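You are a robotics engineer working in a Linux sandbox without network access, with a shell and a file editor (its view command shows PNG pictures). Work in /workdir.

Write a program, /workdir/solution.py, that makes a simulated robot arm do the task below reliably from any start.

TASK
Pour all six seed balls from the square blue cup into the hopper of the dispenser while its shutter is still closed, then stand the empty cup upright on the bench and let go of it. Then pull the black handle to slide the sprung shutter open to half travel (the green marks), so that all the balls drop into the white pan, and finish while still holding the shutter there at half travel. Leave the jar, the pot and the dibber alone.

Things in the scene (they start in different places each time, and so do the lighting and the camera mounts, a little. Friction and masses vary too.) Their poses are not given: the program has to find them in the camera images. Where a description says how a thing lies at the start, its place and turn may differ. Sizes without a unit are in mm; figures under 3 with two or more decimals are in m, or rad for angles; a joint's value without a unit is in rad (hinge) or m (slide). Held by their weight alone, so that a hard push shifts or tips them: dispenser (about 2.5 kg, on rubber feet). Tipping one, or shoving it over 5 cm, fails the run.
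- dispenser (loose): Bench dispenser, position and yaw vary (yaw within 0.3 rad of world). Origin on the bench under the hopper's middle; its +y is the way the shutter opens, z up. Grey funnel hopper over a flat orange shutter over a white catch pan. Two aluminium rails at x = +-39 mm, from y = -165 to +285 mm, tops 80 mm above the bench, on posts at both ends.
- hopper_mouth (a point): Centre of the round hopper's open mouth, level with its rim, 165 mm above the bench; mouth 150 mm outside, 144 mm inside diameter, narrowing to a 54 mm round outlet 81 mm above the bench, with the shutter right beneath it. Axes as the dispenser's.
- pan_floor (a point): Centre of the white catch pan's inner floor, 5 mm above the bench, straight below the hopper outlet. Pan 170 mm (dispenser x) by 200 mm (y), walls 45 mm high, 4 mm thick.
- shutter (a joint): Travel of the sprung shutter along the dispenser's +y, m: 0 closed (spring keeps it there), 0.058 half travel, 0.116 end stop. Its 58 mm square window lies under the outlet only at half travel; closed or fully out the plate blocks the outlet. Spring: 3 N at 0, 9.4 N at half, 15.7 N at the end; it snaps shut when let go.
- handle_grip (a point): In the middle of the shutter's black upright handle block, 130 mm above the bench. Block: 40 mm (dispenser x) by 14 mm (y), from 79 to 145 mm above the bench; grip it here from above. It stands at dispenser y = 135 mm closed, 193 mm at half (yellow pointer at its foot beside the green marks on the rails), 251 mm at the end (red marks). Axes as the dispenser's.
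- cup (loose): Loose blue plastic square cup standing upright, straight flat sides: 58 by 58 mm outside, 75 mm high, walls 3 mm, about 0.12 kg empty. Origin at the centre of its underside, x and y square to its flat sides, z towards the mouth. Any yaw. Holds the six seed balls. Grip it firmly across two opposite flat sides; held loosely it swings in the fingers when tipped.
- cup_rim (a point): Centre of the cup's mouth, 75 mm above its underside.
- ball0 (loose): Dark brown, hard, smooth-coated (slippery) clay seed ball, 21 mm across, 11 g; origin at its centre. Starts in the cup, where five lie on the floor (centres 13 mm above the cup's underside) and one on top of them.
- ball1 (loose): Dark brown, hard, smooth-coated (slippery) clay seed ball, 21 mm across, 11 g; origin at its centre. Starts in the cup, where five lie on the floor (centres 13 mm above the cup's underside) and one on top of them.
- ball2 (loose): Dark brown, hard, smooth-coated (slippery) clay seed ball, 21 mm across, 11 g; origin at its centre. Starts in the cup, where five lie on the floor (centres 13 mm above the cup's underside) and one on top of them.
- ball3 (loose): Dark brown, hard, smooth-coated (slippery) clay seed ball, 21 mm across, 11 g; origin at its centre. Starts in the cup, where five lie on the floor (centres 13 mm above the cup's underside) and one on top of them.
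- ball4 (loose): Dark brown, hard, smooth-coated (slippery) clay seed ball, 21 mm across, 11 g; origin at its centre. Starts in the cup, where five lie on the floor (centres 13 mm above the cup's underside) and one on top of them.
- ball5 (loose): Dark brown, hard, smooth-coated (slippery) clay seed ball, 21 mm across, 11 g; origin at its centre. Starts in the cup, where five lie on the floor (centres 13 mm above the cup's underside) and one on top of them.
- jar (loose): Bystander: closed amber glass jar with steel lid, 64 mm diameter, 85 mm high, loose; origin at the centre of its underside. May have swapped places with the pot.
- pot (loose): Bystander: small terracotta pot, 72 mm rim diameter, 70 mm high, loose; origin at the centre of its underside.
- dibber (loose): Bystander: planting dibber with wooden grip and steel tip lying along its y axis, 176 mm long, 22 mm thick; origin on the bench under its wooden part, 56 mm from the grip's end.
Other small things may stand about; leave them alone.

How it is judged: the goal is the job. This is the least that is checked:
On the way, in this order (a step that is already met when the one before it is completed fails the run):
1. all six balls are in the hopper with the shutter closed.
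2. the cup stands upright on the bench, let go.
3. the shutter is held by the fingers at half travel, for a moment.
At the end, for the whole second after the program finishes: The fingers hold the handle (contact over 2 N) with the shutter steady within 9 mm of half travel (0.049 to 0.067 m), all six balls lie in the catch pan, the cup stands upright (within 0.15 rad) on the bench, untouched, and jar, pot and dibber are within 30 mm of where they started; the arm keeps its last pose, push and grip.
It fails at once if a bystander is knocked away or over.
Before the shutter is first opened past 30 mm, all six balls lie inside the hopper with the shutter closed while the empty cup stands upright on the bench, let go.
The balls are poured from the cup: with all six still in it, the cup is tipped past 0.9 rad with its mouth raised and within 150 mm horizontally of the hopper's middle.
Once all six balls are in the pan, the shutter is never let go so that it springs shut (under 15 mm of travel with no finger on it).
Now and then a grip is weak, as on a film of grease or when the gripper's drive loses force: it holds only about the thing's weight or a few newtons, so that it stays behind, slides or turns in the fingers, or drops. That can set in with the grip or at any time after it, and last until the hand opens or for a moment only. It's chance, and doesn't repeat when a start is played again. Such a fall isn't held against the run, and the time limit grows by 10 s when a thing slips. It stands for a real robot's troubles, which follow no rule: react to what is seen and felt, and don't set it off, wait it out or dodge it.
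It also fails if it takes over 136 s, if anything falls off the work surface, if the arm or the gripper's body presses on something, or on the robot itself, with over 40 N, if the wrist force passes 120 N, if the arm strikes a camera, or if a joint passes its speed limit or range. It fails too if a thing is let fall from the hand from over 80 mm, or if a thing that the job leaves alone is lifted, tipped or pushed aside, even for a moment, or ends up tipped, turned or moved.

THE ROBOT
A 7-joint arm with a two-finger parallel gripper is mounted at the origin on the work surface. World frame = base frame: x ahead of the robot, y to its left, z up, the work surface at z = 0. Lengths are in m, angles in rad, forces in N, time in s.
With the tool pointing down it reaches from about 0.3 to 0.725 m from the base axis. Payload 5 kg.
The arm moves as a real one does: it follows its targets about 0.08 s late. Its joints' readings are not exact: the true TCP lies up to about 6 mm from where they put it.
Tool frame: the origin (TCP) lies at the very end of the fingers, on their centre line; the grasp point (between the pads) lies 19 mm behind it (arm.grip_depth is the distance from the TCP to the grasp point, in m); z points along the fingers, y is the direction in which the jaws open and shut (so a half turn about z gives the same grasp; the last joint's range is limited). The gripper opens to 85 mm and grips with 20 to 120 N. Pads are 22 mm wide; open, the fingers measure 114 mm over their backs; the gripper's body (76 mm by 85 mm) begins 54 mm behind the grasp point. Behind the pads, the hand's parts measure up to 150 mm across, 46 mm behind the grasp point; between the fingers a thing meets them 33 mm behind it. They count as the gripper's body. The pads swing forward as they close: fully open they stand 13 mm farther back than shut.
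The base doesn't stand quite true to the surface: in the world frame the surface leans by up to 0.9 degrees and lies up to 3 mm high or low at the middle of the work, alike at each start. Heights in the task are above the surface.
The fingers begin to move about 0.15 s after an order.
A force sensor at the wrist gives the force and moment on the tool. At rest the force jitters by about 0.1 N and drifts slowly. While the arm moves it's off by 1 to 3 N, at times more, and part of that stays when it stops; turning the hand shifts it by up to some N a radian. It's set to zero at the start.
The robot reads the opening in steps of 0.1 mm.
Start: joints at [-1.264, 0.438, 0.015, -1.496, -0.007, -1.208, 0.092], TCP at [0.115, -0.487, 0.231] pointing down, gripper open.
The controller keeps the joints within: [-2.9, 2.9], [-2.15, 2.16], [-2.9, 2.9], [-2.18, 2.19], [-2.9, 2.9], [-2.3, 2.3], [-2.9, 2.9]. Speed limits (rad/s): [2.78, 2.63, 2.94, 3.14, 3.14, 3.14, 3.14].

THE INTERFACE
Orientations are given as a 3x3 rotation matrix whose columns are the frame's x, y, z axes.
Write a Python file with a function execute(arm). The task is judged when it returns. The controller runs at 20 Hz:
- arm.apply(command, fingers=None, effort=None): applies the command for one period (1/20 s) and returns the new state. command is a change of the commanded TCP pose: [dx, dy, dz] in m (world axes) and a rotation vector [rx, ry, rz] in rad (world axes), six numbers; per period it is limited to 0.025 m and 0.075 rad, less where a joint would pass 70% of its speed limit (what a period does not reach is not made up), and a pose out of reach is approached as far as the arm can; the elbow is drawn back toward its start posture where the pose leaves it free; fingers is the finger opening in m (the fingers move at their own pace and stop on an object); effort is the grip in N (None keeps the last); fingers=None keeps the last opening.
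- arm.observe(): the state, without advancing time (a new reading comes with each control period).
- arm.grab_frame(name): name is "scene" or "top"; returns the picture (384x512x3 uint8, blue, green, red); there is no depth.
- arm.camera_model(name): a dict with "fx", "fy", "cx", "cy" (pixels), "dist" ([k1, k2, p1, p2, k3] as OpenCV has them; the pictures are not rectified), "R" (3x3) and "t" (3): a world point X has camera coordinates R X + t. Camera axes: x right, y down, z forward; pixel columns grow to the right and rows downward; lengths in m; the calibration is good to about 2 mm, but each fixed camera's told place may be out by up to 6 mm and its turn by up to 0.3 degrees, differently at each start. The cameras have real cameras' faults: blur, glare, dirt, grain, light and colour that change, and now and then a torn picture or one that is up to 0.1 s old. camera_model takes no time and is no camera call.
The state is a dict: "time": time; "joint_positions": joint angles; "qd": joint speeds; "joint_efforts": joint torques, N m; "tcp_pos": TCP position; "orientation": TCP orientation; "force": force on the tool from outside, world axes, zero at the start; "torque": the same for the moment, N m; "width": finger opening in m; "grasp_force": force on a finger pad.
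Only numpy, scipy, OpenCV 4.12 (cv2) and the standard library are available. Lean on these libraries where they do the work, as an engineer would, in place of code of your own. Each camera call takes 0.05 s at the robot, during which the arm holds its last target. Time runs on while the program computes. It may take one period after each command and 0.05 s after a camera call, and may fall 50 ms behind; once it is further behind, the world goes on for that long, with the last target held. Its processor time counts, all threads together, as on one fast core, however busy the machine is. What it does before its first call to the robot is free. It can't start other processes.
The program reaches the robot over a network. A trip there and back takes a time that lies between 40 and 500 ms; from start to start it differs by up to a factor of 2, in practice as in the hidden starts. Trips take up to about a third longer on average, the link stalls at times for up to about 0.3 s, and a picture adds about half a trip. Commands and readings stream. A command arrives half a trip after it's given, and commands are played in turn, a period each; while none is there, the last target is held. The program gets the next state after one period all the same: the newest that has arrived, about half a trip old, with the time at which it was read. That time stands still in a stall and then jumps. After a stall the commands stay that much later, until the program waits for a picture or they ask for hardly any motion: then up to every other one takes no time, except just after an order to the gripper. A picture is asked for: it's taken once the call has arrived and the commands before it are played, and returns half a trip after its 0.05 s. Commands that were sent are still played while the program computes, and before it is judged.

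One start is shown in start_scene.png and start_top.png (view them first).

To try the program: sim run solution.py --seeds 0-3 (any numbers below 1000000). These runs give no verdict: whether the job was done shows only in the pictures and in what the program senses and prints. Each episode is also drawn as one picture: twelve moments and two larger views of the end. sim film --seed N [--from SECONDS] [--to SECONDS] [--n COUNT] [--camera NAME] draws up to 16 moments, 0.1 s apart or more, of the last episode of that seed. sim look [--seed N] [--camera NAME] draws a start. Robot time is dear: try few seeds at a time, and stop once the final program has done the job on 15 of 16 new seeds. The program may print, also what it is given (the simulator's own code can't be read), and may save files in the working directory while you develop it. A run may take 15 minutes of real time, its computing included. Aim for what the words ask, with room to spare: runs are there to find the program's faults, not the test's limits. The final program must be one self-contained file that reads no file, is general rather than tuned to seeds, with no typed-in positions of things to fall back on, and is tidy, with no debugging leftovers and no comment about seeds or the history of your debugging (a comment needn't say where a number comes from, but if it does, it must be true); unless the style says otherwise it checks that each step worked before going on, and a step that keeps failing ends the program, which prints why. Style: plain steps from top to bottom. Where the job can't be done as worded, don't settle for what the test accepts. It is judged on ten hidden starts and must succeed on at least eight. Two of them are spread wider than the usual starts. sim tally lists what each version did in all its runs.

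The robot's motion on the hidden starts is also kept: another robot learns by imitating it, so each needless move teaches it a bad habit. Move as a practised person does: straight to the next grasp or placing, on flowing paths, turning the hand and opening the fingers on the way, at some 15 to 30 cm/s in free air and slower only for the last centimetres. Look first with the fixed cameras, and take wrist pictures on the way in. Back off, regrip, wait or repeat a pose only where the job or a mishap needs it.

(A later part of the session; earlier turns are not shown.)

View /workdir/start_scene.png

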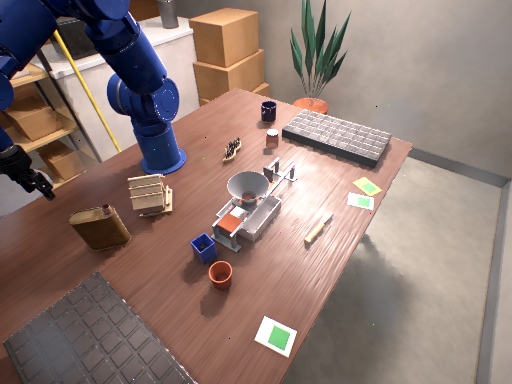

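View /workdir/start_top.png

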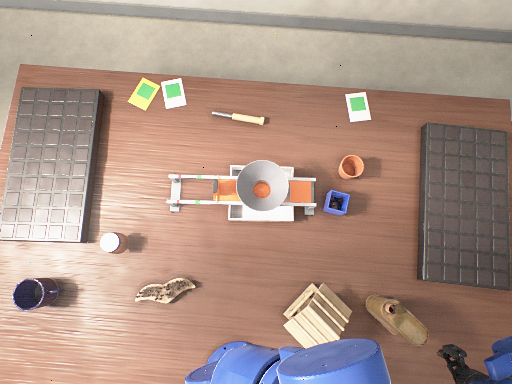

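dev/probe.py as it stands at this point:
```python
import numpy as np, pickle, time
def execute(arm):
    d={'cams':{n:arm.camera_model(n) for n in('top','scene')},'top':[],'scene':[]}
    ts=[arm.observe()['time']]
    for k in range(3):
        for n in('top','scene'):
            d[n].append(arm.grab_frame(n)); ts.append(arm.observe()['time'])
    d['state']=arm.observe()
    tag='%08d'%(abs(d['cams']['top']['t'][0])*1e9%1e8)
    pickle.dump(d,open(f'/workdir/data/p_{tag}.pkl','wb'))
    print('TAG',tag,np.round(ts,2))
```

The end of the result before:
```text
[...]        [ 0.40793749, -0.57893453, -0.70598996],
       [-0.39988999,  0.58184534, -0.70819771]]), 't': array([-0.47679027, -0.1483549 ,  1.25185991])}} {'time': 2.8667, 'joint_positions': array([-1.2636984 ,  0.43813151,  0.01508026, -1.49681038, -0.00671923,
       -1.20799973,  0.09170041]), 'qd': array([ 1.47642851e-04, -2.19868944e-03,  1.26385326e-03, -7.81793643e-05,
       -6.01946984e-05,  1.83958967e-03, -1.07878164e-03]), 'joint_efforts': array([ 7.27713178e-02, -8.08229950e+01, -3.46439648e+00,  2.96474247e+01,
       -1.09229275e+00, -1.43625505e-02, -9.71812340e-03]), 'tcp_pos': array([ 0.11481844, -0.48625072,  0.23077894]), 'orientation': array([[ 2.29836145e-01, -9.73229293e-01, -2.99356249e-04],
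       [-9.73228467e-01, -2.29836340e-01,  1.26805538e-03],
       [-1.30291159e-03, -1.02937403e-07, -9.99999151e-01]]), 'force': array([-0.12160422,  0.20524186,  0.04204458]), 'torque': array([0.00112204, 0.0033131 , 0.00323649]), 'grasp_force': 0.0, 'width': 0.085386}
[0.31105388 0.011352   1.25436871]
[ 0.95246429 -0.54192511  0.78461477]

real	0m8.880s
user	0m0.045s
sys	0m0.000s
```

```bash
cd /workdir; sed -i 's/range(3)/range(2)/' dev/probe.py; mv data/p_02818228.pkl data/s_0.pkl; mv data/p_27023613.pkl data/s_1.pkl; sim run dev/probe.py --seeds 2-18 > /tmp/o.txt; grep -E "seed|TAG" /tmp/o.txt | paste - - | tee /tmp/o2.txt; awk '{s=$2; sub(":","",s); print s, $7}' /tmp/o2.txt | while read s t; do mv data/p_$t.pkl data/s_$s.pkl; done; ls data
python3 -c "
import cv2,numpy as np,pickle
im=[]
for s in (11,9,5,18):
    d=pickle.load(open(f'data/s_{s}.pkl','rb'))
    im.append(np.hstack(d['top'][:2]+d['scene'][:2]))
cv2.imwrite('/tmp/a.png',np.vstack(im))
"
```

View /tmp/a.png

```text
seed 2: ran (3.99 s)	    TAG 48255016 [0.   0.46 1.09 1.82 2.48]
seed 3: ran (3.29 s)	    TAG 02095053 [0.   0.34 0.82 1.29 1.83]
seed 4: ran (3.4 s)	    TAG 42119133 [0.   0.36 0.88 1.41 1.91]
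seed 5: ran (3.47 s)	    TAG 51325395 [0.   0.34 0.92 1.45 1.98]
seed 6: ran (3.5 s)	    TAG 28248329 [0.   0.35 0.85 1.53 2.05]
seed 7: ran (4.14 s)	    TAG 48675595 [0.   0.46 1.18 1.9  2.62]
seed 8: ran (3.1 s)	    TAG 38384749 [0.   0.31 0.78 1.23 1.67]
seed 9: ran (2.91 s)	    TAG 22843742 [0.   0.29 0.68 1.1  1.49]
seed 10: ran (3.36 s)	    TAG 29894399 [0.   0.37 0.86 1.38 1.87]
seed 11: ran (2.99 s)	    TAG 22826853 [0.   0.28 0.71 1.14 1.57]
seed 12: ran (4.18 s)	    TAG 37281502 [0.   0.48 1.12 1.92 2.67]
seed 13: ran (3.06 s)	    TAG 08060757 [0.   0.32 0.77 1.2  1.63]
seed 14: ran (3.27 s)	    TAG 20610995 [0.   0.34 0.85 1.32 1.79]
seed 15: ran (4.26 s)	    TAG 06762137 [0.   0.52 1.31 2.01 2.74]
seed 16: ran (2.91 s)	    TAG 48902843 [0.   0.28 0.71 1.06 1.5 ]
seed 17: ran (3.95 s)	    TAG 08923829 [0.   0.46 1.14 1.77 2.41]
seed 18: ran (3.86 s)	    TAG 00141014 [0.   0.45 1.08 1.71 2.3 ]
s_0.pkl
s_1.pkl
s_10.pkl
s_11.pkl
s_12.pkl
s_13.pkl
s_14.pkl
s_15.pkl
s_16.pkl
s_17.pkl
s_18.pkl
s_2.pkl
s_3.pkl
s_4.pkl
s_5.pkl
s_6.pkl
s_7.pkl
s_8.pkl
s_9.pkl
```

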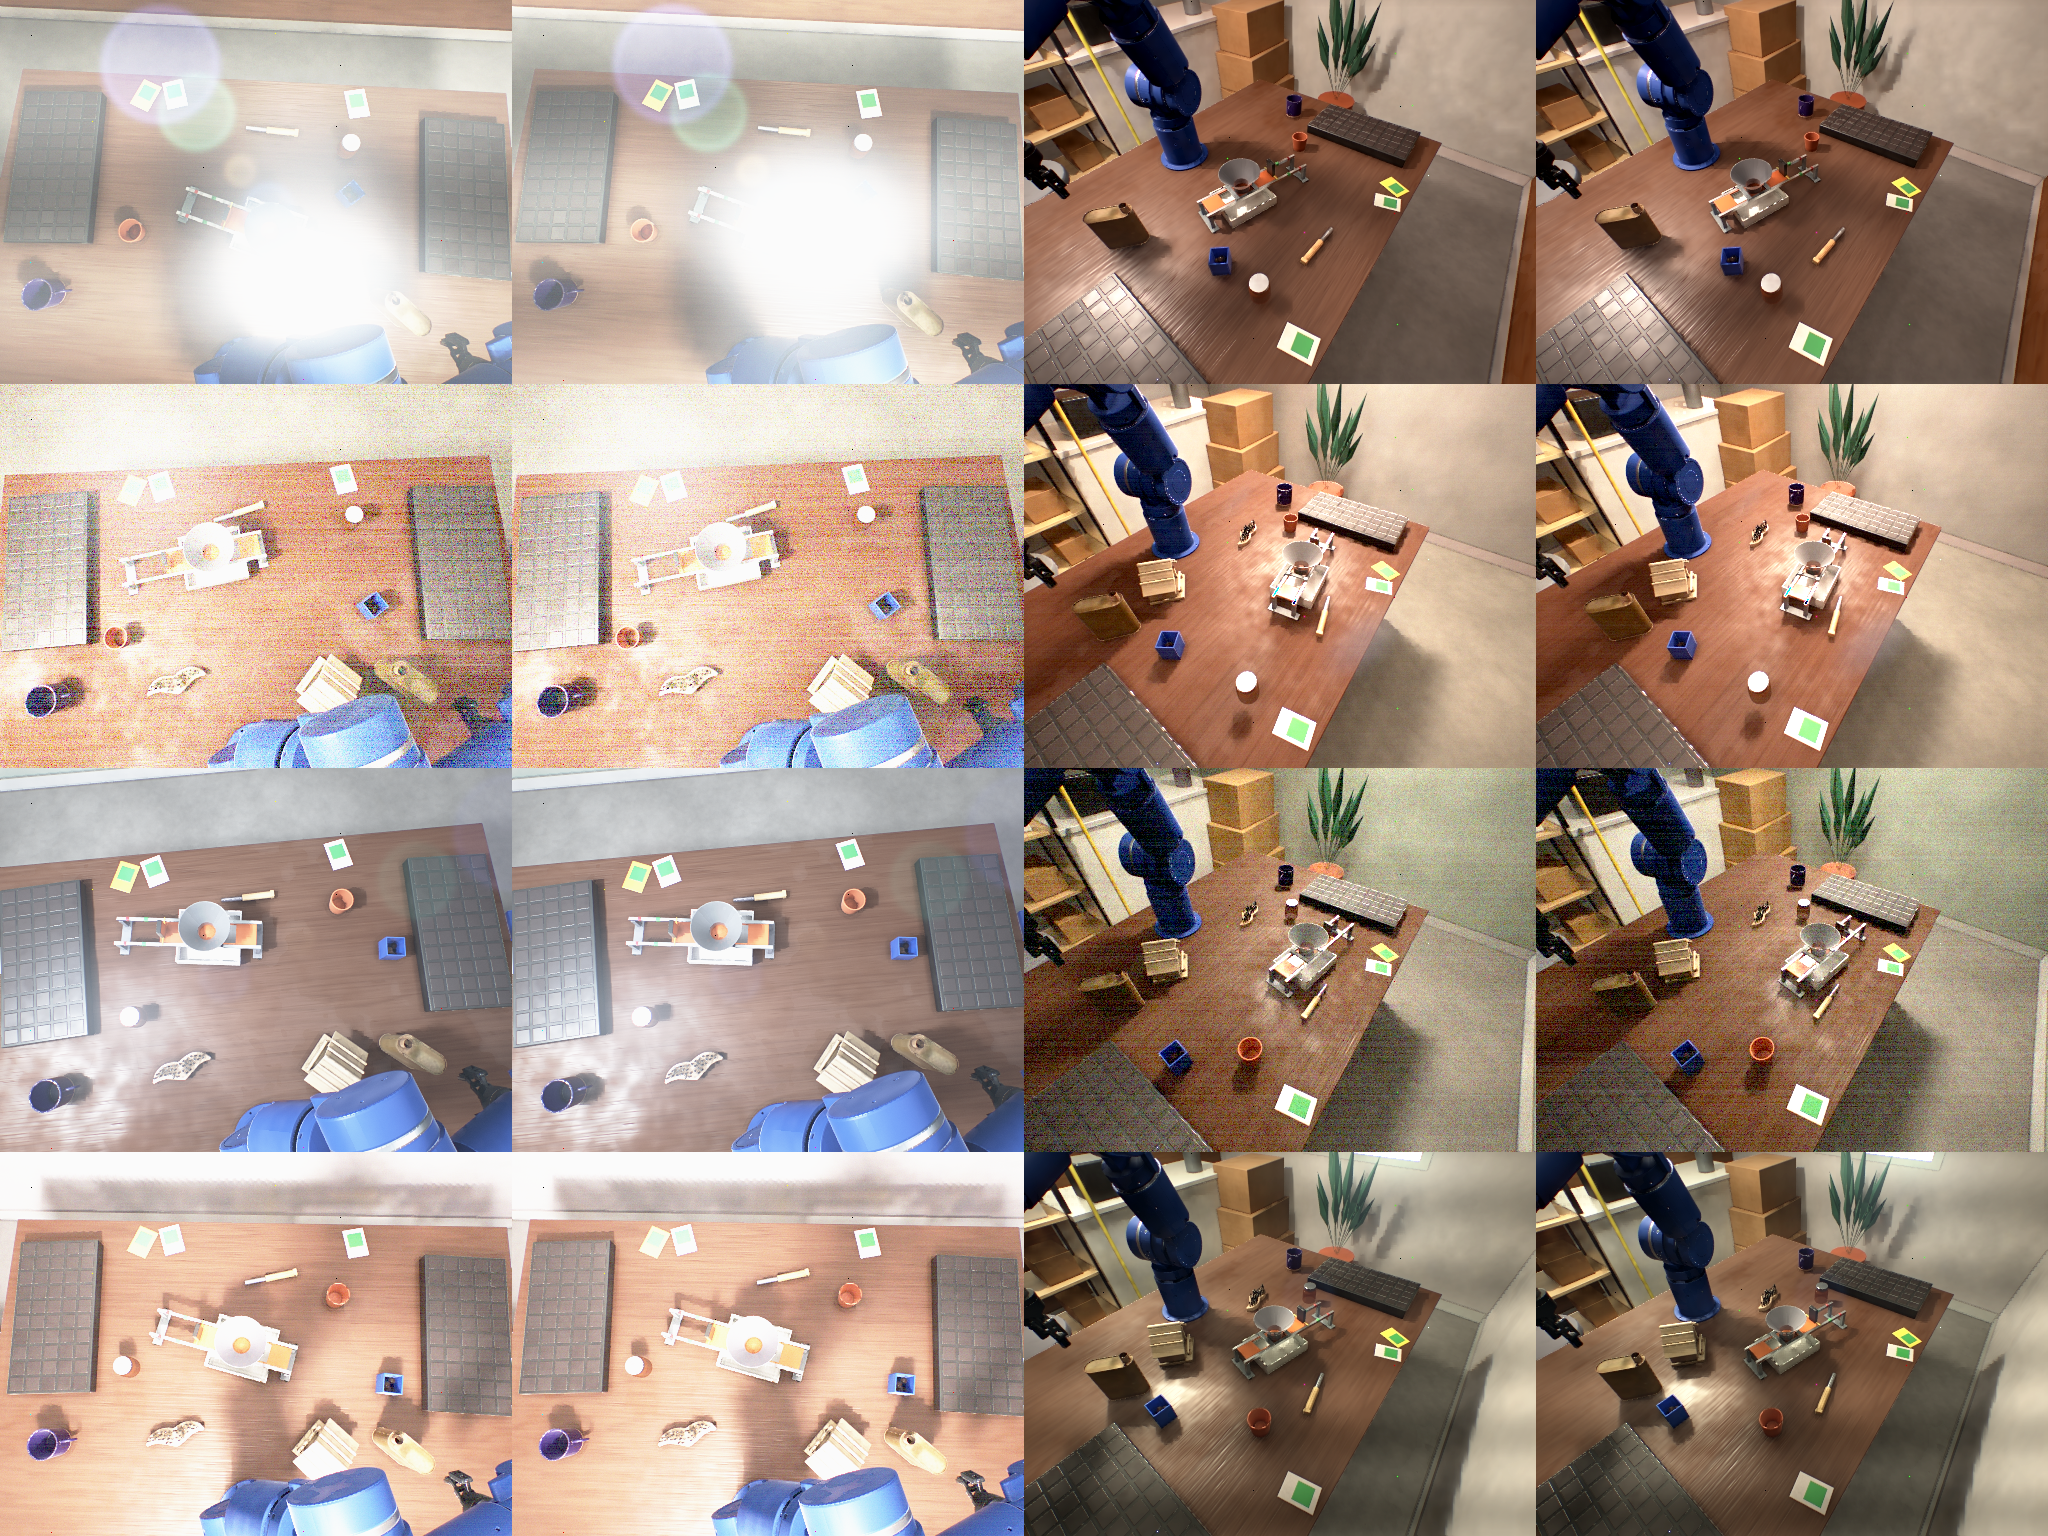

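```bash
cd /workdir; cat > dev/vis0.py <<'E'
import numpy as np, cv2, pickle
from scipy.optimize import minimize
def load(s): return pickle.load(open(f'/workdir/data/s_{s}.pkl','rb'))
def project(c,P):
    X=P@c['R'].T+c['t']; x=X[...,:2]/X[...,2:]
    r2=(x*x).sum(-1,keepdims=True); k=c['dist']
    x=x*(1+k[0]*r2+k[1]*r2*r2)
    return x*[c['fx'],c['fy']]+[c['cx'],c['cy']]
def Rz(a): return np.array([[np.cos(a),-np.sin(a),0],[np.sin(a),np.cos(a),0],[0,0,1]])
def plan(c,img,z,xs,ys,pose=(0,0,0)):
    X,Y=np.meshgrid(xs,ys,indexing='ij'); P=np.dstack([X,Y,0*X+z])@Rz(pose[2]).T+[pose[0],pose[1],0]
    uv=project(c,P).astype(np.float32)
    return cv2.remap(img,uv,None,cv2.INTER_CUBIC)
def field(img,s):
    g=cv2.GaussianBlur(img.astype(np.float32),(0,0),s)
    gx=cv2.Sobel(g,-1,1,0,scale=1/8); gy=cv2.Sobel(g,-1,0,1,scale=1/8)
    a=(gx*gx).sum(2);b=(gy*gy).sum(2);c=(gx*gy).sum(2)
    n=a+b+cv2.GaussianBlur(a+b,(0,0),5)+4
    return np.dstack([(a-b)/n,2*c/n])
def seg(a,b,step=.006):
    a=np.array(a,float);b=np.array(b,float);L=np.linalg.norm(b-a);n=max(int(L/step),1)
    t=(np.arange(n)+.5)/n
    return np.hstack([a+t[:,None]*(b-a),np.tile((b-a)/L,(n,1))])
def ring(r,z,n=60):
    a=np.arange(n)*2*np.pi/n
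    return np.c_[r*np.cos(a),r*np.sin(a),0*a+z,-np.sin(a),np.cos(a),0*a]
def score(c,F,M,pose):
    R=Rz(pose[2]);P=M[:,:3]@R.T+[pose[0],pose[1],0]
    u=project(c,P);d=project(c,P+.001*M[:,3:]@R.T)-u
    d/=np.linalg.norm(d,axis=1,keepdims=True)
    f=cv2.remap(F,u[None].astype(np.float32),None,cv2.INTER_LINEAR)[0]
    return np.mean(f[:,0]*(d[:,1]**2-d[:,0]**2)-2*f[:,1]*d[:,0]*d[:,1])
if __name__=='__main__':
    xs=np.arange(.25,.85,.003);ys=np.arange(-.5,.5,.003)
    k=np.arange(-30,31)*.003;X,Y=np.meshgrid(k,k,indexing='ij');r=np.hypot(X,Y)+1e-9
    w=np.exp(-((r-.074)/.003)**2);w/=w.sum()
    M=np.vstack([ring(.075,.165)]+[seg((x,.11,.08),(x,.28,.08)) for x in(-.044,-.034,.034,.044)]+[seg((x,-.165,.08),(x,-.1,.08)) for x in(-.044,-.034,.034,.044)])
    out={};acc={}
    for s in range(19):
        d=load(s);H=0
        for n in('top','scene'):
            F=field(plan(d['cams'][n],d[n][0],.165,xs,ys),1)
            H=H+cv2.filter2D(F[...,0],-1,w*(Y*Y-X*X)/r**2)+cv2.filter2D(F[...,1],-1,w*2*X*Y/r**2)
        i,j=np.unravel_index(H.argmax(),H.shape)
        res=[]
        for n in('top','scene'):
            c=d['cams'][n];F=field(np.mean(d[n],0),.7)
            g=[(xs[i]+a,ys[j]+b,t) for a in(-.004,0,.004) for b in(-.004,0,.004) for t in np.arange(-.4,.4,.015)]
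            p=max(g,key=lambda p:score(c,F,M,p))
            o=minimize(lambda p:-score(c,F,M,p),p,method='Nelder-Mead',options=dict(initial_simplex=np.vstack([p,p+np.diag([.002,.002,.01])])))
            res.append(np.r_[o.x,-o.fun])
        out[s]=res
        print(s,round(H.max(),2),np.round(res[0],3),np.round(res[1]-np.r_[res[0][:3],0],3))
    pickle.dump(out,open('/tmp/poses.pkl','wb'))
    rows=[]
    for z in(.08,.045,.01):
        rows.append(np.mean([plan(load(s)['cams']['top'],np.mean(load(s)['top'],0),z,np.arange(.12,-.12,-.0005),np.arange(-.2,.32,.0005),out[s][0]) for s in range(19) if s!=11],0))
    im=np.vstack(rows).clip(0,255).astype(np.uint8)
    for k in range(3):
        for y in range(-200,320,20): cv2.putText(im,str(y),((y+200)*2-8,480*k+22),0,.35,(0,255,255));cv2.line(im,((y+200)*2,480*k),((y+200)*2,480*k+10),(0,255,255))
        for x in range(-100,120,20): cv2.putText(im,str(x),(12,480*k+(120-x)*2+4),0,.35,(0,255,255));cv2.line(im,(0,480*k+(120-x)*2),(10,480*k+(120-x)*2),(0,255,255))
    cv2.imwrite('/tmp/a.png',im)
E
python3 dev/vis0.py
```

View /tmp/a.png

```text
0 0.57 [ 0.48   0.039 -0.291  0.534] [-0.014  0.002 -0.004  0.345]
1 0.76 [0.472 0.178 0.273 0.59 ] [ 0.005 -0.005 -0.003  0.316]
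2 0.76 [ 0.639  0.134 -0.243  0.61 ] [-0.01   0.004 -0.002  0.396]
3 0.85 [ 0.574 -0.007  0.051  0.589] [-0.002  0.006 -0.007  0.401]
4 0.84 [ 0.519  0.037 -0.255  0.573] [-0.004  0.003  0.002  0.448]
5 0.86 [ 0.626  0.129 -0.13   0.606] [-0.001 -0.002  0.001  0.337]
6 0.93 [ 0.622  0.169 -0.068  0.587] [ 0.001  0.004 -0.009  0.37 ]
7 0.82 [ 0.451  0.065 -0.16   0.549] [-0.001  0.006 -0.016  0.388]
8 0.86 [0.557 0.146 0.173 0.616] [ 0.008 -0.004 -0.005  0.348]
9 0.47 [0.621 0.126 0.167 0.49 ] [-0.006  0.004  0.024  0.222]
10 0.83 [ 0.649  0.034 -0.211  0.534] [ 0.001  0.008 -0.003  0.419]
11 0.69 [ 0.415 -0.048 -0.278  0.348] [ 0.001 -0.001 -0.009  0.479]
12 0.74 [ 0.531  0.174 -0.194  0.583] [ 0.004 -0.011 -0.003  0.392]
13 0.8 [ 0.521  0.101 -0.142  0.607] [-0.007 -0.002 -0.006  0.42 ]
14 0.88 [ 0.459 -0.004  0.221  0.563] [-0.003  0.001 -0.003  0.282]
15 0.93 [ 0.647  0.072 -0.27   0.559] [-0.001 -0.004 -0.009  0.399]
16 1.01 [ 0.615  0.131 -0.09   0.603] [ 0.006  0.004 -0.005  0.384]
17 0.72 [ 0.646  0.011 -0.076  0.598] [ 0.008 -0.004  0.     0.356]
18 0.79 [ 0.507  0.048 -0.25   0.492] [ 0.004 -0.002 -0.006  0.429]
```

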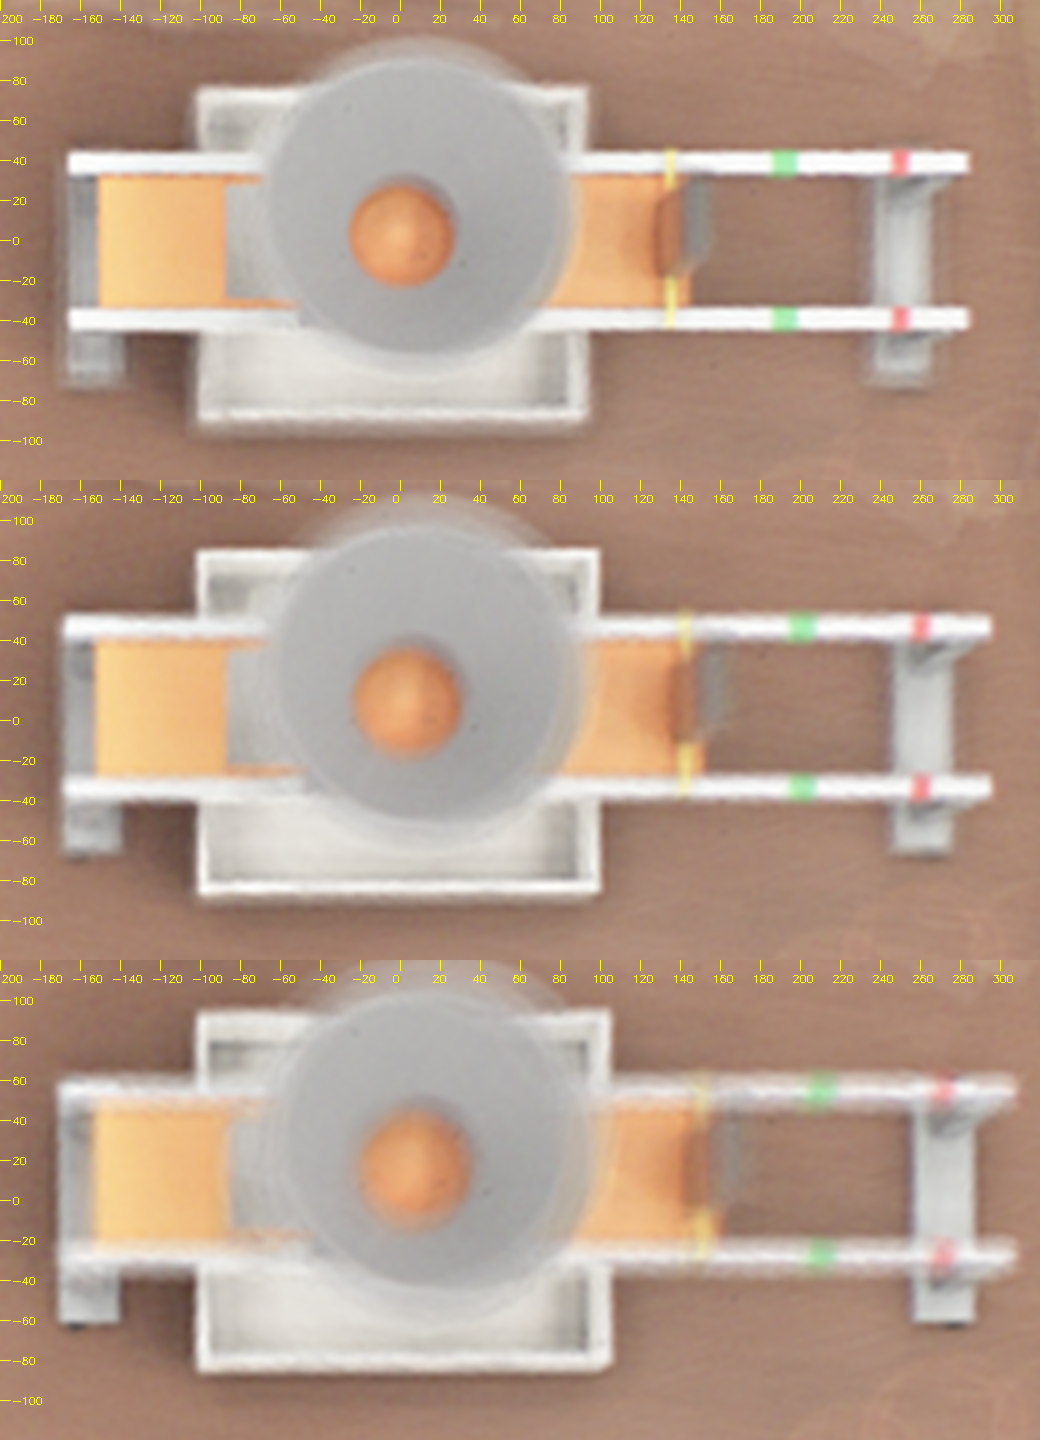

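```bash
cd /workdir; cat > dev/a_vision.py <<'E'
"""Pour the seed balls into the dispenser, put the cup back, and hold the shutter at half travel.

A pose is a 4x4 matrix in the world frame. Lengths are in m, angles in rad, forces in N.
"""
import itertools

import cv2
import numpy as np
from scipy.ndimage import convolve1d
from scipy.optimize import differential_evolution, minimize
from scipy.spatial.transform import Rotation, Slerp

cv2.setNumThreads(1)

PERIOD = 0.05
CAMERAS = ("top", "scene")
REACH = (0.28, 0.78)
CUP_WIDTH, CUP_HEIGHT = 0.058, 0.075
HOPPER_RADIUS, HOPPER_HEIGHT = 0.075, 0.165
RAIL_HEIGHT = 0.080


class StepFailed(Exception):
    """A step could not be made to work."""


# ---------------------------------------------------------------- poses

def shift(x=0.0, y=0.0, z=0.0):
    """A translation; arrays give a stack of them."""
    position = np.stack(np.broadcast_arrays(x, y, z), axis=-1)
    pose = np.tile(np.eye(4), position.shape[:-1] + (1, 1))
    pose[..., :3, 3] = position
    return pose


def turn(axis, angle):
    """A rotation about the x, y or z axis; an array gives a stack of them."""
    angle = np.asarray(angle, float)
    pose = np.tile(np.eye(4), angle.shape + (1, 1))
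    pose[..., :3, :3] = Rotation.from_rotvec(angle[..., None] * np.eye(3)["xyz".index(axis)]).as_matrix()
    return pose


def on_bench(x, y, yaw):
    return shift(x, y) @ turn("z", yaw)


def carry(pose, points):
    """Points given in a pose's frame (or in each of a stack), in the world frame."""
    return points @ pose[..., :3, :3].swapaxes(-1, -2) + pose[..., None, :3, 3]


def heading(vector):
    return np.arctan2(vector[1], vector[0])


# ---------------------------------------------------------------- pictures

def edge_field(image, blur):
    """Per pixel (cos 2a, sin 2a) of the colour gradient's angle a, scaled by its local contrast."""
    smooth = cv2.GaussianBlur(image, (0, 0), blur)
    gx = cv2.Sobel(smooth, -1, 1, 0, scale=1 / 8)
    gy = cv2.Sobel(smooth, -1, 0, 1, scale=1 / 8)
    xx, yy, xy = (cv2.transform(product, np.ones((1, 3))) for product in (gx * gx, gy * gy, gx * gy))
    scale = xx + yy + cv2.GaussianBlur(xx + yy, (0, 0), 5) + 4
    return np.dstack([(xx - yy) / scale, 2 * xy / scale])


def sample(image, pixels):
    flat = pixels.reshape(-1, pixels.shape[-2], 2).astype(np.float32)
    return cv2.remap(image, flat, None, cv2.INTER_LINEAR).reshape(pixels.shape[:-1] + image.shape[2:])


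class View:
    """One picture with its calibration."""

    def __init__(self, arm, name):
        self.name = name
        self.model = arm.camera_model(name)
        self.eye = -self.model["R"].T @ self.model["t"]
        self.image = arm.grab_frame(name).astype(np.float32)
        self.edges = edge_field(self.image, 0.7)
        blue, green, red = cv2.split(cv2.GaussianBlur(self.image, (0, 0), 0.7))
        self.blueness = np.clip((blue - np.maximum(red, green)) / (0.25 * blue + 12), 0, 1)

    def project(self, points):
        model = self.model
        local = points @ model["R"].T + model["t"]
        x, y = local[..., 0] / local[..., 2], local[..., 1] / local[..., 2]
        k1, k2, p1, p2, k3 = model["dist"]
        r2 = x * x + y * y
        radial = 1 + r2 * (k1 + r2 * (k2 + r2 * k3))
        u = x * radial + 2 * p1 * x * y + p2 * (r2 + 2 * x * x)
        v = y * radial + 2 * p2 * x * y + p1 * (r2 + 2 * y * y)
        return np.stack([model["fx"] * u + model["cx"], model["fy"] * v + model["cy"]], axis=-1)

    def trace(self, pose, wire):
        """For each piece of a wire model: its middle pixel, normal, length and edge strength."""
        start, end = self.project(carry(pose, wire[:, 0])), self.project(carry(pose, wire[:, 1]))
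        along = end - start
        length = np.hypot(along[..., 0], along[..., 1]) + 1e-9
        nx, ny = along[..., 1] / length, -along[..., 0] / length
        middle = (start + end) / 2
        field = sample(self.edges, middle)
        strength = field[..., 0] * (nx * nx - ny * ny) + field[..., 1] * 2 * nx * ny
        return middle, np.stack([nx, ny], axis=-1), length, strength


def line(start, end, step=0.008):
    """A straight edge as short pieces, each a pair of points."""
    count = max(1, round(np.linalg.norm(np.subtract(end, start)) / step))
    points = np.linspace(start, end, count + 1)
    return np.stack([points[:-1], points[1:]], axis=1)


def circle(radius, height, count=48):
    angle = np.linspace(0, 2 * np.pi, count + 1)
    points = np.stack([radius * np.cos(angle), radius * np.sin(angle), np.full(count + 1, height)], axis=1)
    return np.stack([points[:-1], points[1:]], axis=1)


def grid(*axes):
    """All combinations, one row per axis."""
    return np.array(np.meshgrid(*axes, indexing="ij")).reshape(len(axes), -1)


def polish(match, guess, steps):
    """The nearest maximum of match(*parameters), and its value."""
    simplex = np.vstack([np.zeros(len(steps)), np.eye(len(steps))])
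    result = minimize(lambda x: -match(*(guess + x * steps)), simplex[0], method="Nelder-Mead",
                      options={"initial_simplex": simplex, "xatol": 0.1, "fatol": 0.002})
    return guess + result.x * steps, -result.fun


CELL = 0.004
PLAN = np.stack(np.meshgrid(np.arange(0.2, 0.82, CELL), np.arange(-0.62, 0.62, CELL)), axis=-1)
IN_REACH = (np.linalg.norm(PLAN, axis=-1) > REACH[0]) & (np.linalg.norm(PLAN, axis=-1) < REACH[1])


def plan_view(view, image, height):
    """The picture laid out over the bench, true for things at the given height."""
    points = np.dstack([PLAN, np.full(PLAN.shape[:2], height)])
    return sample(image, view.project(points))


def peaks(response, count):
    """The bench positions of the highest local maxima within reach."""
    is_peak = (response == cv2.dilate(response, np.ones((11, 11)))) & IN_REACH
    return PLAN[is_peak][np.argsort(-response[is_peak])[:count]]


def ring_response(view, radius, height):
    """How well a level circle fits the picture at each place on the bench."""
    field = edge_field(plan_view(view, view.image, height), 0.8)
    half = int(radius / CELL) + 3
    y, x = np.mgrid[-half:half + 1, -half:half + 1] * CELL
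    angle, weight = np.arctan2(y, x), np.exp(-((np.hypot(x, y) - radius) / CELL) ** 2)
    weight /= weight.sum()
    return (cv2.filter2D(field[..., 0], -1, weight * np.cos(2 * angle))
            + cv2.filter2D(field[..., 1], -1, weight * np.sin(2 * angle)))


def locate(views, match, guesses, steps, least):
    """Fit (x, y, yaw) in each view from the jointly best guess.

    Returns the mean over the views that match at least `least` (None if none does) and their own fits.
    """
    scores = [match(view, on_bench(*guesses)) for view in views]
    guess = guesses[:, np.argmax(np.sum(np.maximum(scores, 0) ** 2, axis=0))]
    fits = {}
    for view in views:
        near = guess[:, None] + grid(*[np.arange(-3, 4) * step for step in steps[:2]], [-steps[2], 0, steps[2]])
        start = near[:, np.argmax(match(view, on_bench(*near)))]
        fit, score = polish(lambda *p: match(view, on_bench(*p)), start, np.array(steps) / 2)
        print('   fit', view.name, np.round(fit, 4), round(score, 2))  #DBG
        if score >= least:
            fits[view.name] = fit
    return (np.mean(list(fits.values()), axis=0) if fits else None), fits


# ---------------------------------------------------------------- the dispenser

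def dispenser_wire():
    pieces = [circle(HOPPER_RADIUS - 0.001, HOPPER_HEIGHT, 64)]
    for x in (-0.044, -0.034, 0.034, 0.044):
        pieces.append(line((x, -0.165, RAIL_HEIGHT), (x, 0.285, RAIL_HEIGHT), 0.012))
    corners = [(-0.085, -0.1, 0.045), (0.085, -0.1, 0.045), (0.085, 0.1, 0.045), (-0.085, 0.1, 0.045)]
    pieces += [line(a, b, 0.012) for a, b in zip(corners, corners[1:] + corners[:1])]
    return np.concatenate(pieces)


DISPENSER = dispenser_wire()


def behind_hopper(view, dispenser, points):
    """Which of the points, given in the dispenser's frame, the hopper hides."""
    eye = carry(np.linalg.inv(dispenser), view.eye[None])
    hidden = False
    for height, radius in ((0.1, 0.032), (0.13, 0.052), (HOPPER_HEIGHT, HOPPER_RADIUS + 0.003)):
        crossing = points + (eye - points) * (height - points[:, 2:]) / (eye[..., 2:] - points[:, 2:])
        hidden |= (np.hypot(crossing[..., 0], crossing[..., 1]) < radius) & (points[:, 2] < height - 0.01)
    return hidden


def dispenser_match(view, pose):
    _, _, _, strength = view.trace(pose, DISPENSER)
    seen = ~behind_hopper(view, pose, DISPENSER.mean(axis=1))
    return np.sum(strength * seen, axis=-1) / np.sum(seen, axis=-1)


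def find_dispenser(views):
    rings = [ring_response(view, HOPPER_RADIUS, HOPPER_HEIGHT) for view in views]
    places = np.concatenate([peaks(sum(rings), 2)] + [peaks(ring, 1) for ring in rings])
    guesses = np.hstack([grid([x], [y], np.arange(-0.5, 0.5, 0.02)) for x, y in places])
    return locate(views, dispenser_match, guesses, (0.004, 0.004, 0.02), least=0.2)


# ---------------------------------------------------------------- the cup

def cup_wire():
    """The twelve outer edges in pieces, with the normals of the two faces that meet at each."""
    half = np.array([CUP_WIDTH, CUP_WIDTH, CUP_HEIGHT]) / 2
    faces = np.vstack([np.eye(3), -np.eye(3)])
    pieces, normals = [], []
    for first, second in itertools.combinations(faces, 2):
        if first @ second == 0:
            middle = CUP_MIDDLE + (first + second) * half
            along = np.cross(first, second) * (half - 0.003)
            pieces.append(line(middle - along, middle + along))
            normals += [(first, second)] * len(pieces[-1])
    return np.concatenate(pieces), np.array(normals)


CUP_MIDDLE = np.array([0, 0, CUP_HEIGHT / 2])
CUP, CUP_NORMALS = cup_wire()


def cup_match(view, pose):
    """Blue just inside the outline and none just outside, and contrast along the edges in sight."""
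    pixel, normal, length, strength = view.trace(pose, CUP)
    sight = carry(np.linalg.inv(pose), view.eye[None]) - CUP[:, 0]
    first, second = (np.sum(sight * CUP_NORMALS[:, k], axis=-1) > 0 for k in (0, 1))
    centre = view.project(carry(pose, CUP_MIDDLE[None]))
    outward = normal * np.sign(np.sum((pixel - centre) * normal, axis=-1, keepdims=True))
    step = sample(view.blueness, pixel - 1.2 * outward) - sample(view.blueness, pixel + 1.2 * outward)
    outline, seen = length * (first ^ second), length * (first | second)
    return (np.sum(step * outline, axis=-1) / np.sum(outline, axis=-1)
            + np.sum(strength * seen, axis=-1) / np.sum(seen, axis=-1)) / 2


def blue_places(views):
    """Bench positions of the bluest cup-sized patches."""
    blobs = []
    for view in views:
        blue = plan_view(view, view.blueness, CUP_HEIGHT / 2)
        blobs.append(cv2.GaussianBlur(blue, (0, 0), 0.025 / CELL) - 2 * cv2.GaussianBlur(blue, (0, 0), 0.07 / CELL))
    return np.concatenate([peaks(sum(blobs), 2)] + [peaks(blob, 1) for blob in blobs])


def find_cup(views):
    around = np.arange(-2, 3) * 0.006
    guesses = np.hstack([grid(x + around, y + around, np.arange(0, np.pi / 2, 0.2)) for x, y in blue_places(views)])
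    return locate(views, cup_match, guesses, (0.004, 0.004, 0.1), least=0.3)
E
cat > dev/tv.py <<'E'
import sys,pickle,time
exec(open('/workdir/dev/a_vision.py').read())
class A:
    def __init__(s,d,k): s.d=d;s.k=k
    def camera_model(s,n): return s.d['cams'][n]
    def grab_frame(s,n): return s.d[n][s.k]
tiles=[]
for s in range(19):
    a=A(pickle.load(open(f'/workdir/data/s_{s}.pkl','rb')),0)
    print(s);t=time.process_time()
    vs=[View(a,n) for n in CAMERAS];t1=time.process_time()
    D,df=find_dispenser(vs);t2=time.process_time();C,cf=find_cup(vs)
    print('   t',round(t1-t,2),round(t2-t1,2),round(time.process_time()-t2,2))
    for v in vs:
        p=on_bench(*cf.get(v.name,C));c=v.project(carry(p,CUP_MIDDLE[None]))[0].astype(int)
        im=cv2.resize(v.image[c[1]-25:c[1]+25,c[0]-25:c[0]+25],None,fx=4,fy=4,interpolation=cv2.INTER_CUBIC).clip(0,255).astype(np.uint8)
        for q in v.project(carry(p,CUP.mean(1))): cv2.circle(im,tuple(((q-c+25.5)*4).astype(int)),1,(0,255,0),-1)
        tiles.append(im)
tiles+=[tiles[0]*0]*2
cv2.imwrite('/tmp/a.png',np.vstack([np.hstack(tiles[8*i:8*i+8]) for i in range(5)]))
E
OMP_NUM_THREADS=1 python3 dev/tv.py | paste - - - - - -
```

View /tmp/a.png

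```text
0	   fit top [ 0.4793  0.0387 -0.2918] 0.52	   fit scene [ 0.4669  0.0415 -0.2919] 0.34	   fit top [ 0.5872 -0.2187  0.4584] 0.75	   fit scene [ 0.5709 -0.2147  0.4409] 0.66	   t 0.03 0.08 0.07
1	   fit top [0.472  0.1776 0.2716] 0.54	   fit scene [0.485  0.169  0.2964] 0.32	   fit top [ 0.5254 -0.2842  0.2267] 0.79	   fit scene [ 0.5291 -0.2932  0.2117] 0.61	   t 0.02 0.09 0.07
2	   fit top [ 0.6385  0.1327 -0.2441] 0.58	   fit scene [ 0.6285  0.137  -0.2466] 0.38	   fit top [ 0.3756 -0.2598  0.5553] 0.77	   fit scene [ 0.3663 -0.2534  0.5618] 0.77	   t 0.02 0.09 0.07
3	   fit top [ 0.5741 -0.007   0.0513] 0.54	   fit scene [ 0.572  -0.0014  0.0426] 0.4	   fit top [ 0.4052 -0.3478  0.3525] 0.82	   fit scene [ 0.4022 -0.3395  0.324 ] 0.74	   t 0.02 0.08 0.07
4	   fit top [ 0.5183  0.0359 -0.2544] 0.53	   fit scene [ 0.5151  0.04   -0.2527] 0.41	   fit top [ 0.4484 -0.2838  1.3838] 0.61	   fit scene [ 0.4452 -0.2827  1.3364] 0.67	   t 0.02 0.08 0.06
5	   fit top [ 0.6255  0.1282 -0.1309] 0.54	   fit scene [ 0.6246  0.1265 -0.1299] 0.32	   fit top [ 0.5283 -0.4417  1.4451] 0.81	   fit scene [ 0.5269 -0.4413  1.416 ] 0.68	   t 0.02 0.08 0.07
6	   fit top [ 0.6223  0.1675 -0.0664] 0.51	   fit scene [ 0.6233  0.1743 -0.0748] 0.43	   fit top [ 0.5034 -0.4409  0.7714] 0.69	   fit scene [ 0.5037 -0.4346  0.8288] 0.57	   t 0.02 0.08 0.07
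7	   fit top [ 0.4503  0.064  -0.1608] 0.52	   fit scene [ 0.4495  0.072  -0.1766] 0.35	   fit top [ 0.5409 -0.3296  1.1678] 0.73	   fit scene [ 0.5328 -0.3219  1.1679] 0.81	   t 0.02 0.09 0.06
8	   fit top [0.5563 0.1458 0.1707] 0.55	   fit scene [0.5643 0.142  0.1704] 0.43	   fit top [ 0.4549 -0.3579  1.3796] 0.59	   fit scene [ 0.4592 -0.3535  1.3215] 0.71	   t 0.02 0.08 0.06
9	   fit top [0.6208 0.1249 0.1664] 0.4	   fit scene [0.6094 0.1244 0.1673] 0.3	   fit top [ 0.4423 -0.3665  0.5925] 0.62	   fit scene [ 0.4289 -0.3632  0.572 ] 0.69	   t 0.02 0.09 0.08
10	   fit top [ 0.6486  0.0337 -0.2109] 0.45	   fit scene [ 0.651   0.0427 -0.2099] 0.41	   fit top [ 0.3769 -0.4332  0.423 ] 0.65	   fit scene [ 0.3768 -0.4248  0.4211] 0.69	   t 0.02 0.09 0.07
11	   fit top [ 0.4147 -0.0472 -0.2785] 0.3	   fit scene [ 0.4161 -0.0484 -0.2847] 0.42	   fit top [ 0.5496 -0.2982  0.706 ] 0.35	   fit scene [ 0.5465 -0.2983  0.7481] 0.66	   t 0.02 0.08 0.07
12	   fit top [ 0.5303  0.1727 -0.1951] 0.56	   fit scene [ 0.5352  0.1634 -0.1957] 0.41	   fit top [ 0.4685 -0.2549  1.3495] 0.52	   fit scene [ 0.4717 -0.2583  1.3362] 0.78	   t 0.02 0.09 0.07
13	   fit top [ 0.5205  0.1003 -0.1425] 0.57	   fit scene [ 0.5145  0.0989 -0.148 ] 0.41	   fit top [ 0.5422 -0.1941  0.2273] 0.69	   fit scene [ 0.5301 -0.1928  0.2043] 0.76	   t 0.02 0.08 0.07
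14	   fit top [ 0.4585 -0.004   0.2194] 0.51	   fit scene [ 0.4568 -0.0042  0.2205] 0.33	   fit top [ 0.601  -0.2368  0.1441] 0.5	   fit scene [ 0.598  -0.2357  0.1027] 0.76	   t 0.02 0.08 0.07
15	   fit top [ 0.6465  0.0705 -0.2698] 0.51	   fit scene [ 0.6468  0.067  -0.2783] 0.44	   fit top [ 0.5663 -0.3458  0.4555] 0.61	   fit scene [ 0.563  -0.3474  0.4353] 0.78	   t 0.02 0.09 0.07
16	   fit top [ 0.6149  0.1293 -0.0908] 0.56	   fit scene [ 0.6214  0.1343 -0.0938] 0.42	   fit top [ 0.5975 -0.326   0.8601] 0.58	   fit scene [ 0.6008 -0.3167  0.8923] 0.73	   t 0.02 0.09 0.07
17	   fit top [ 0.6461  0.0112 -0.0772] 0.53	   fit scene [ 0.6549  0.0085 -0.0762] 0.35	   fit top [ 0.4481 -0.2843  0.2248] 0.8	   fit scene [ 0.4553 -0.2886  0.172 ] 0.58	   t 0.02 0.09 0.07
18	   fit top [ 0.5068  0.0473 -0.2489] 0.45	   fit scene [ 0.5114  0.0461 -0.2536] 0.4	   fit top [ 0.4059 -0.4079  1.4935] 0.6	   fit scene [ 0.4053 -0.4086  1.4333] 0.77	   t 0.02 0.1 0.07
```

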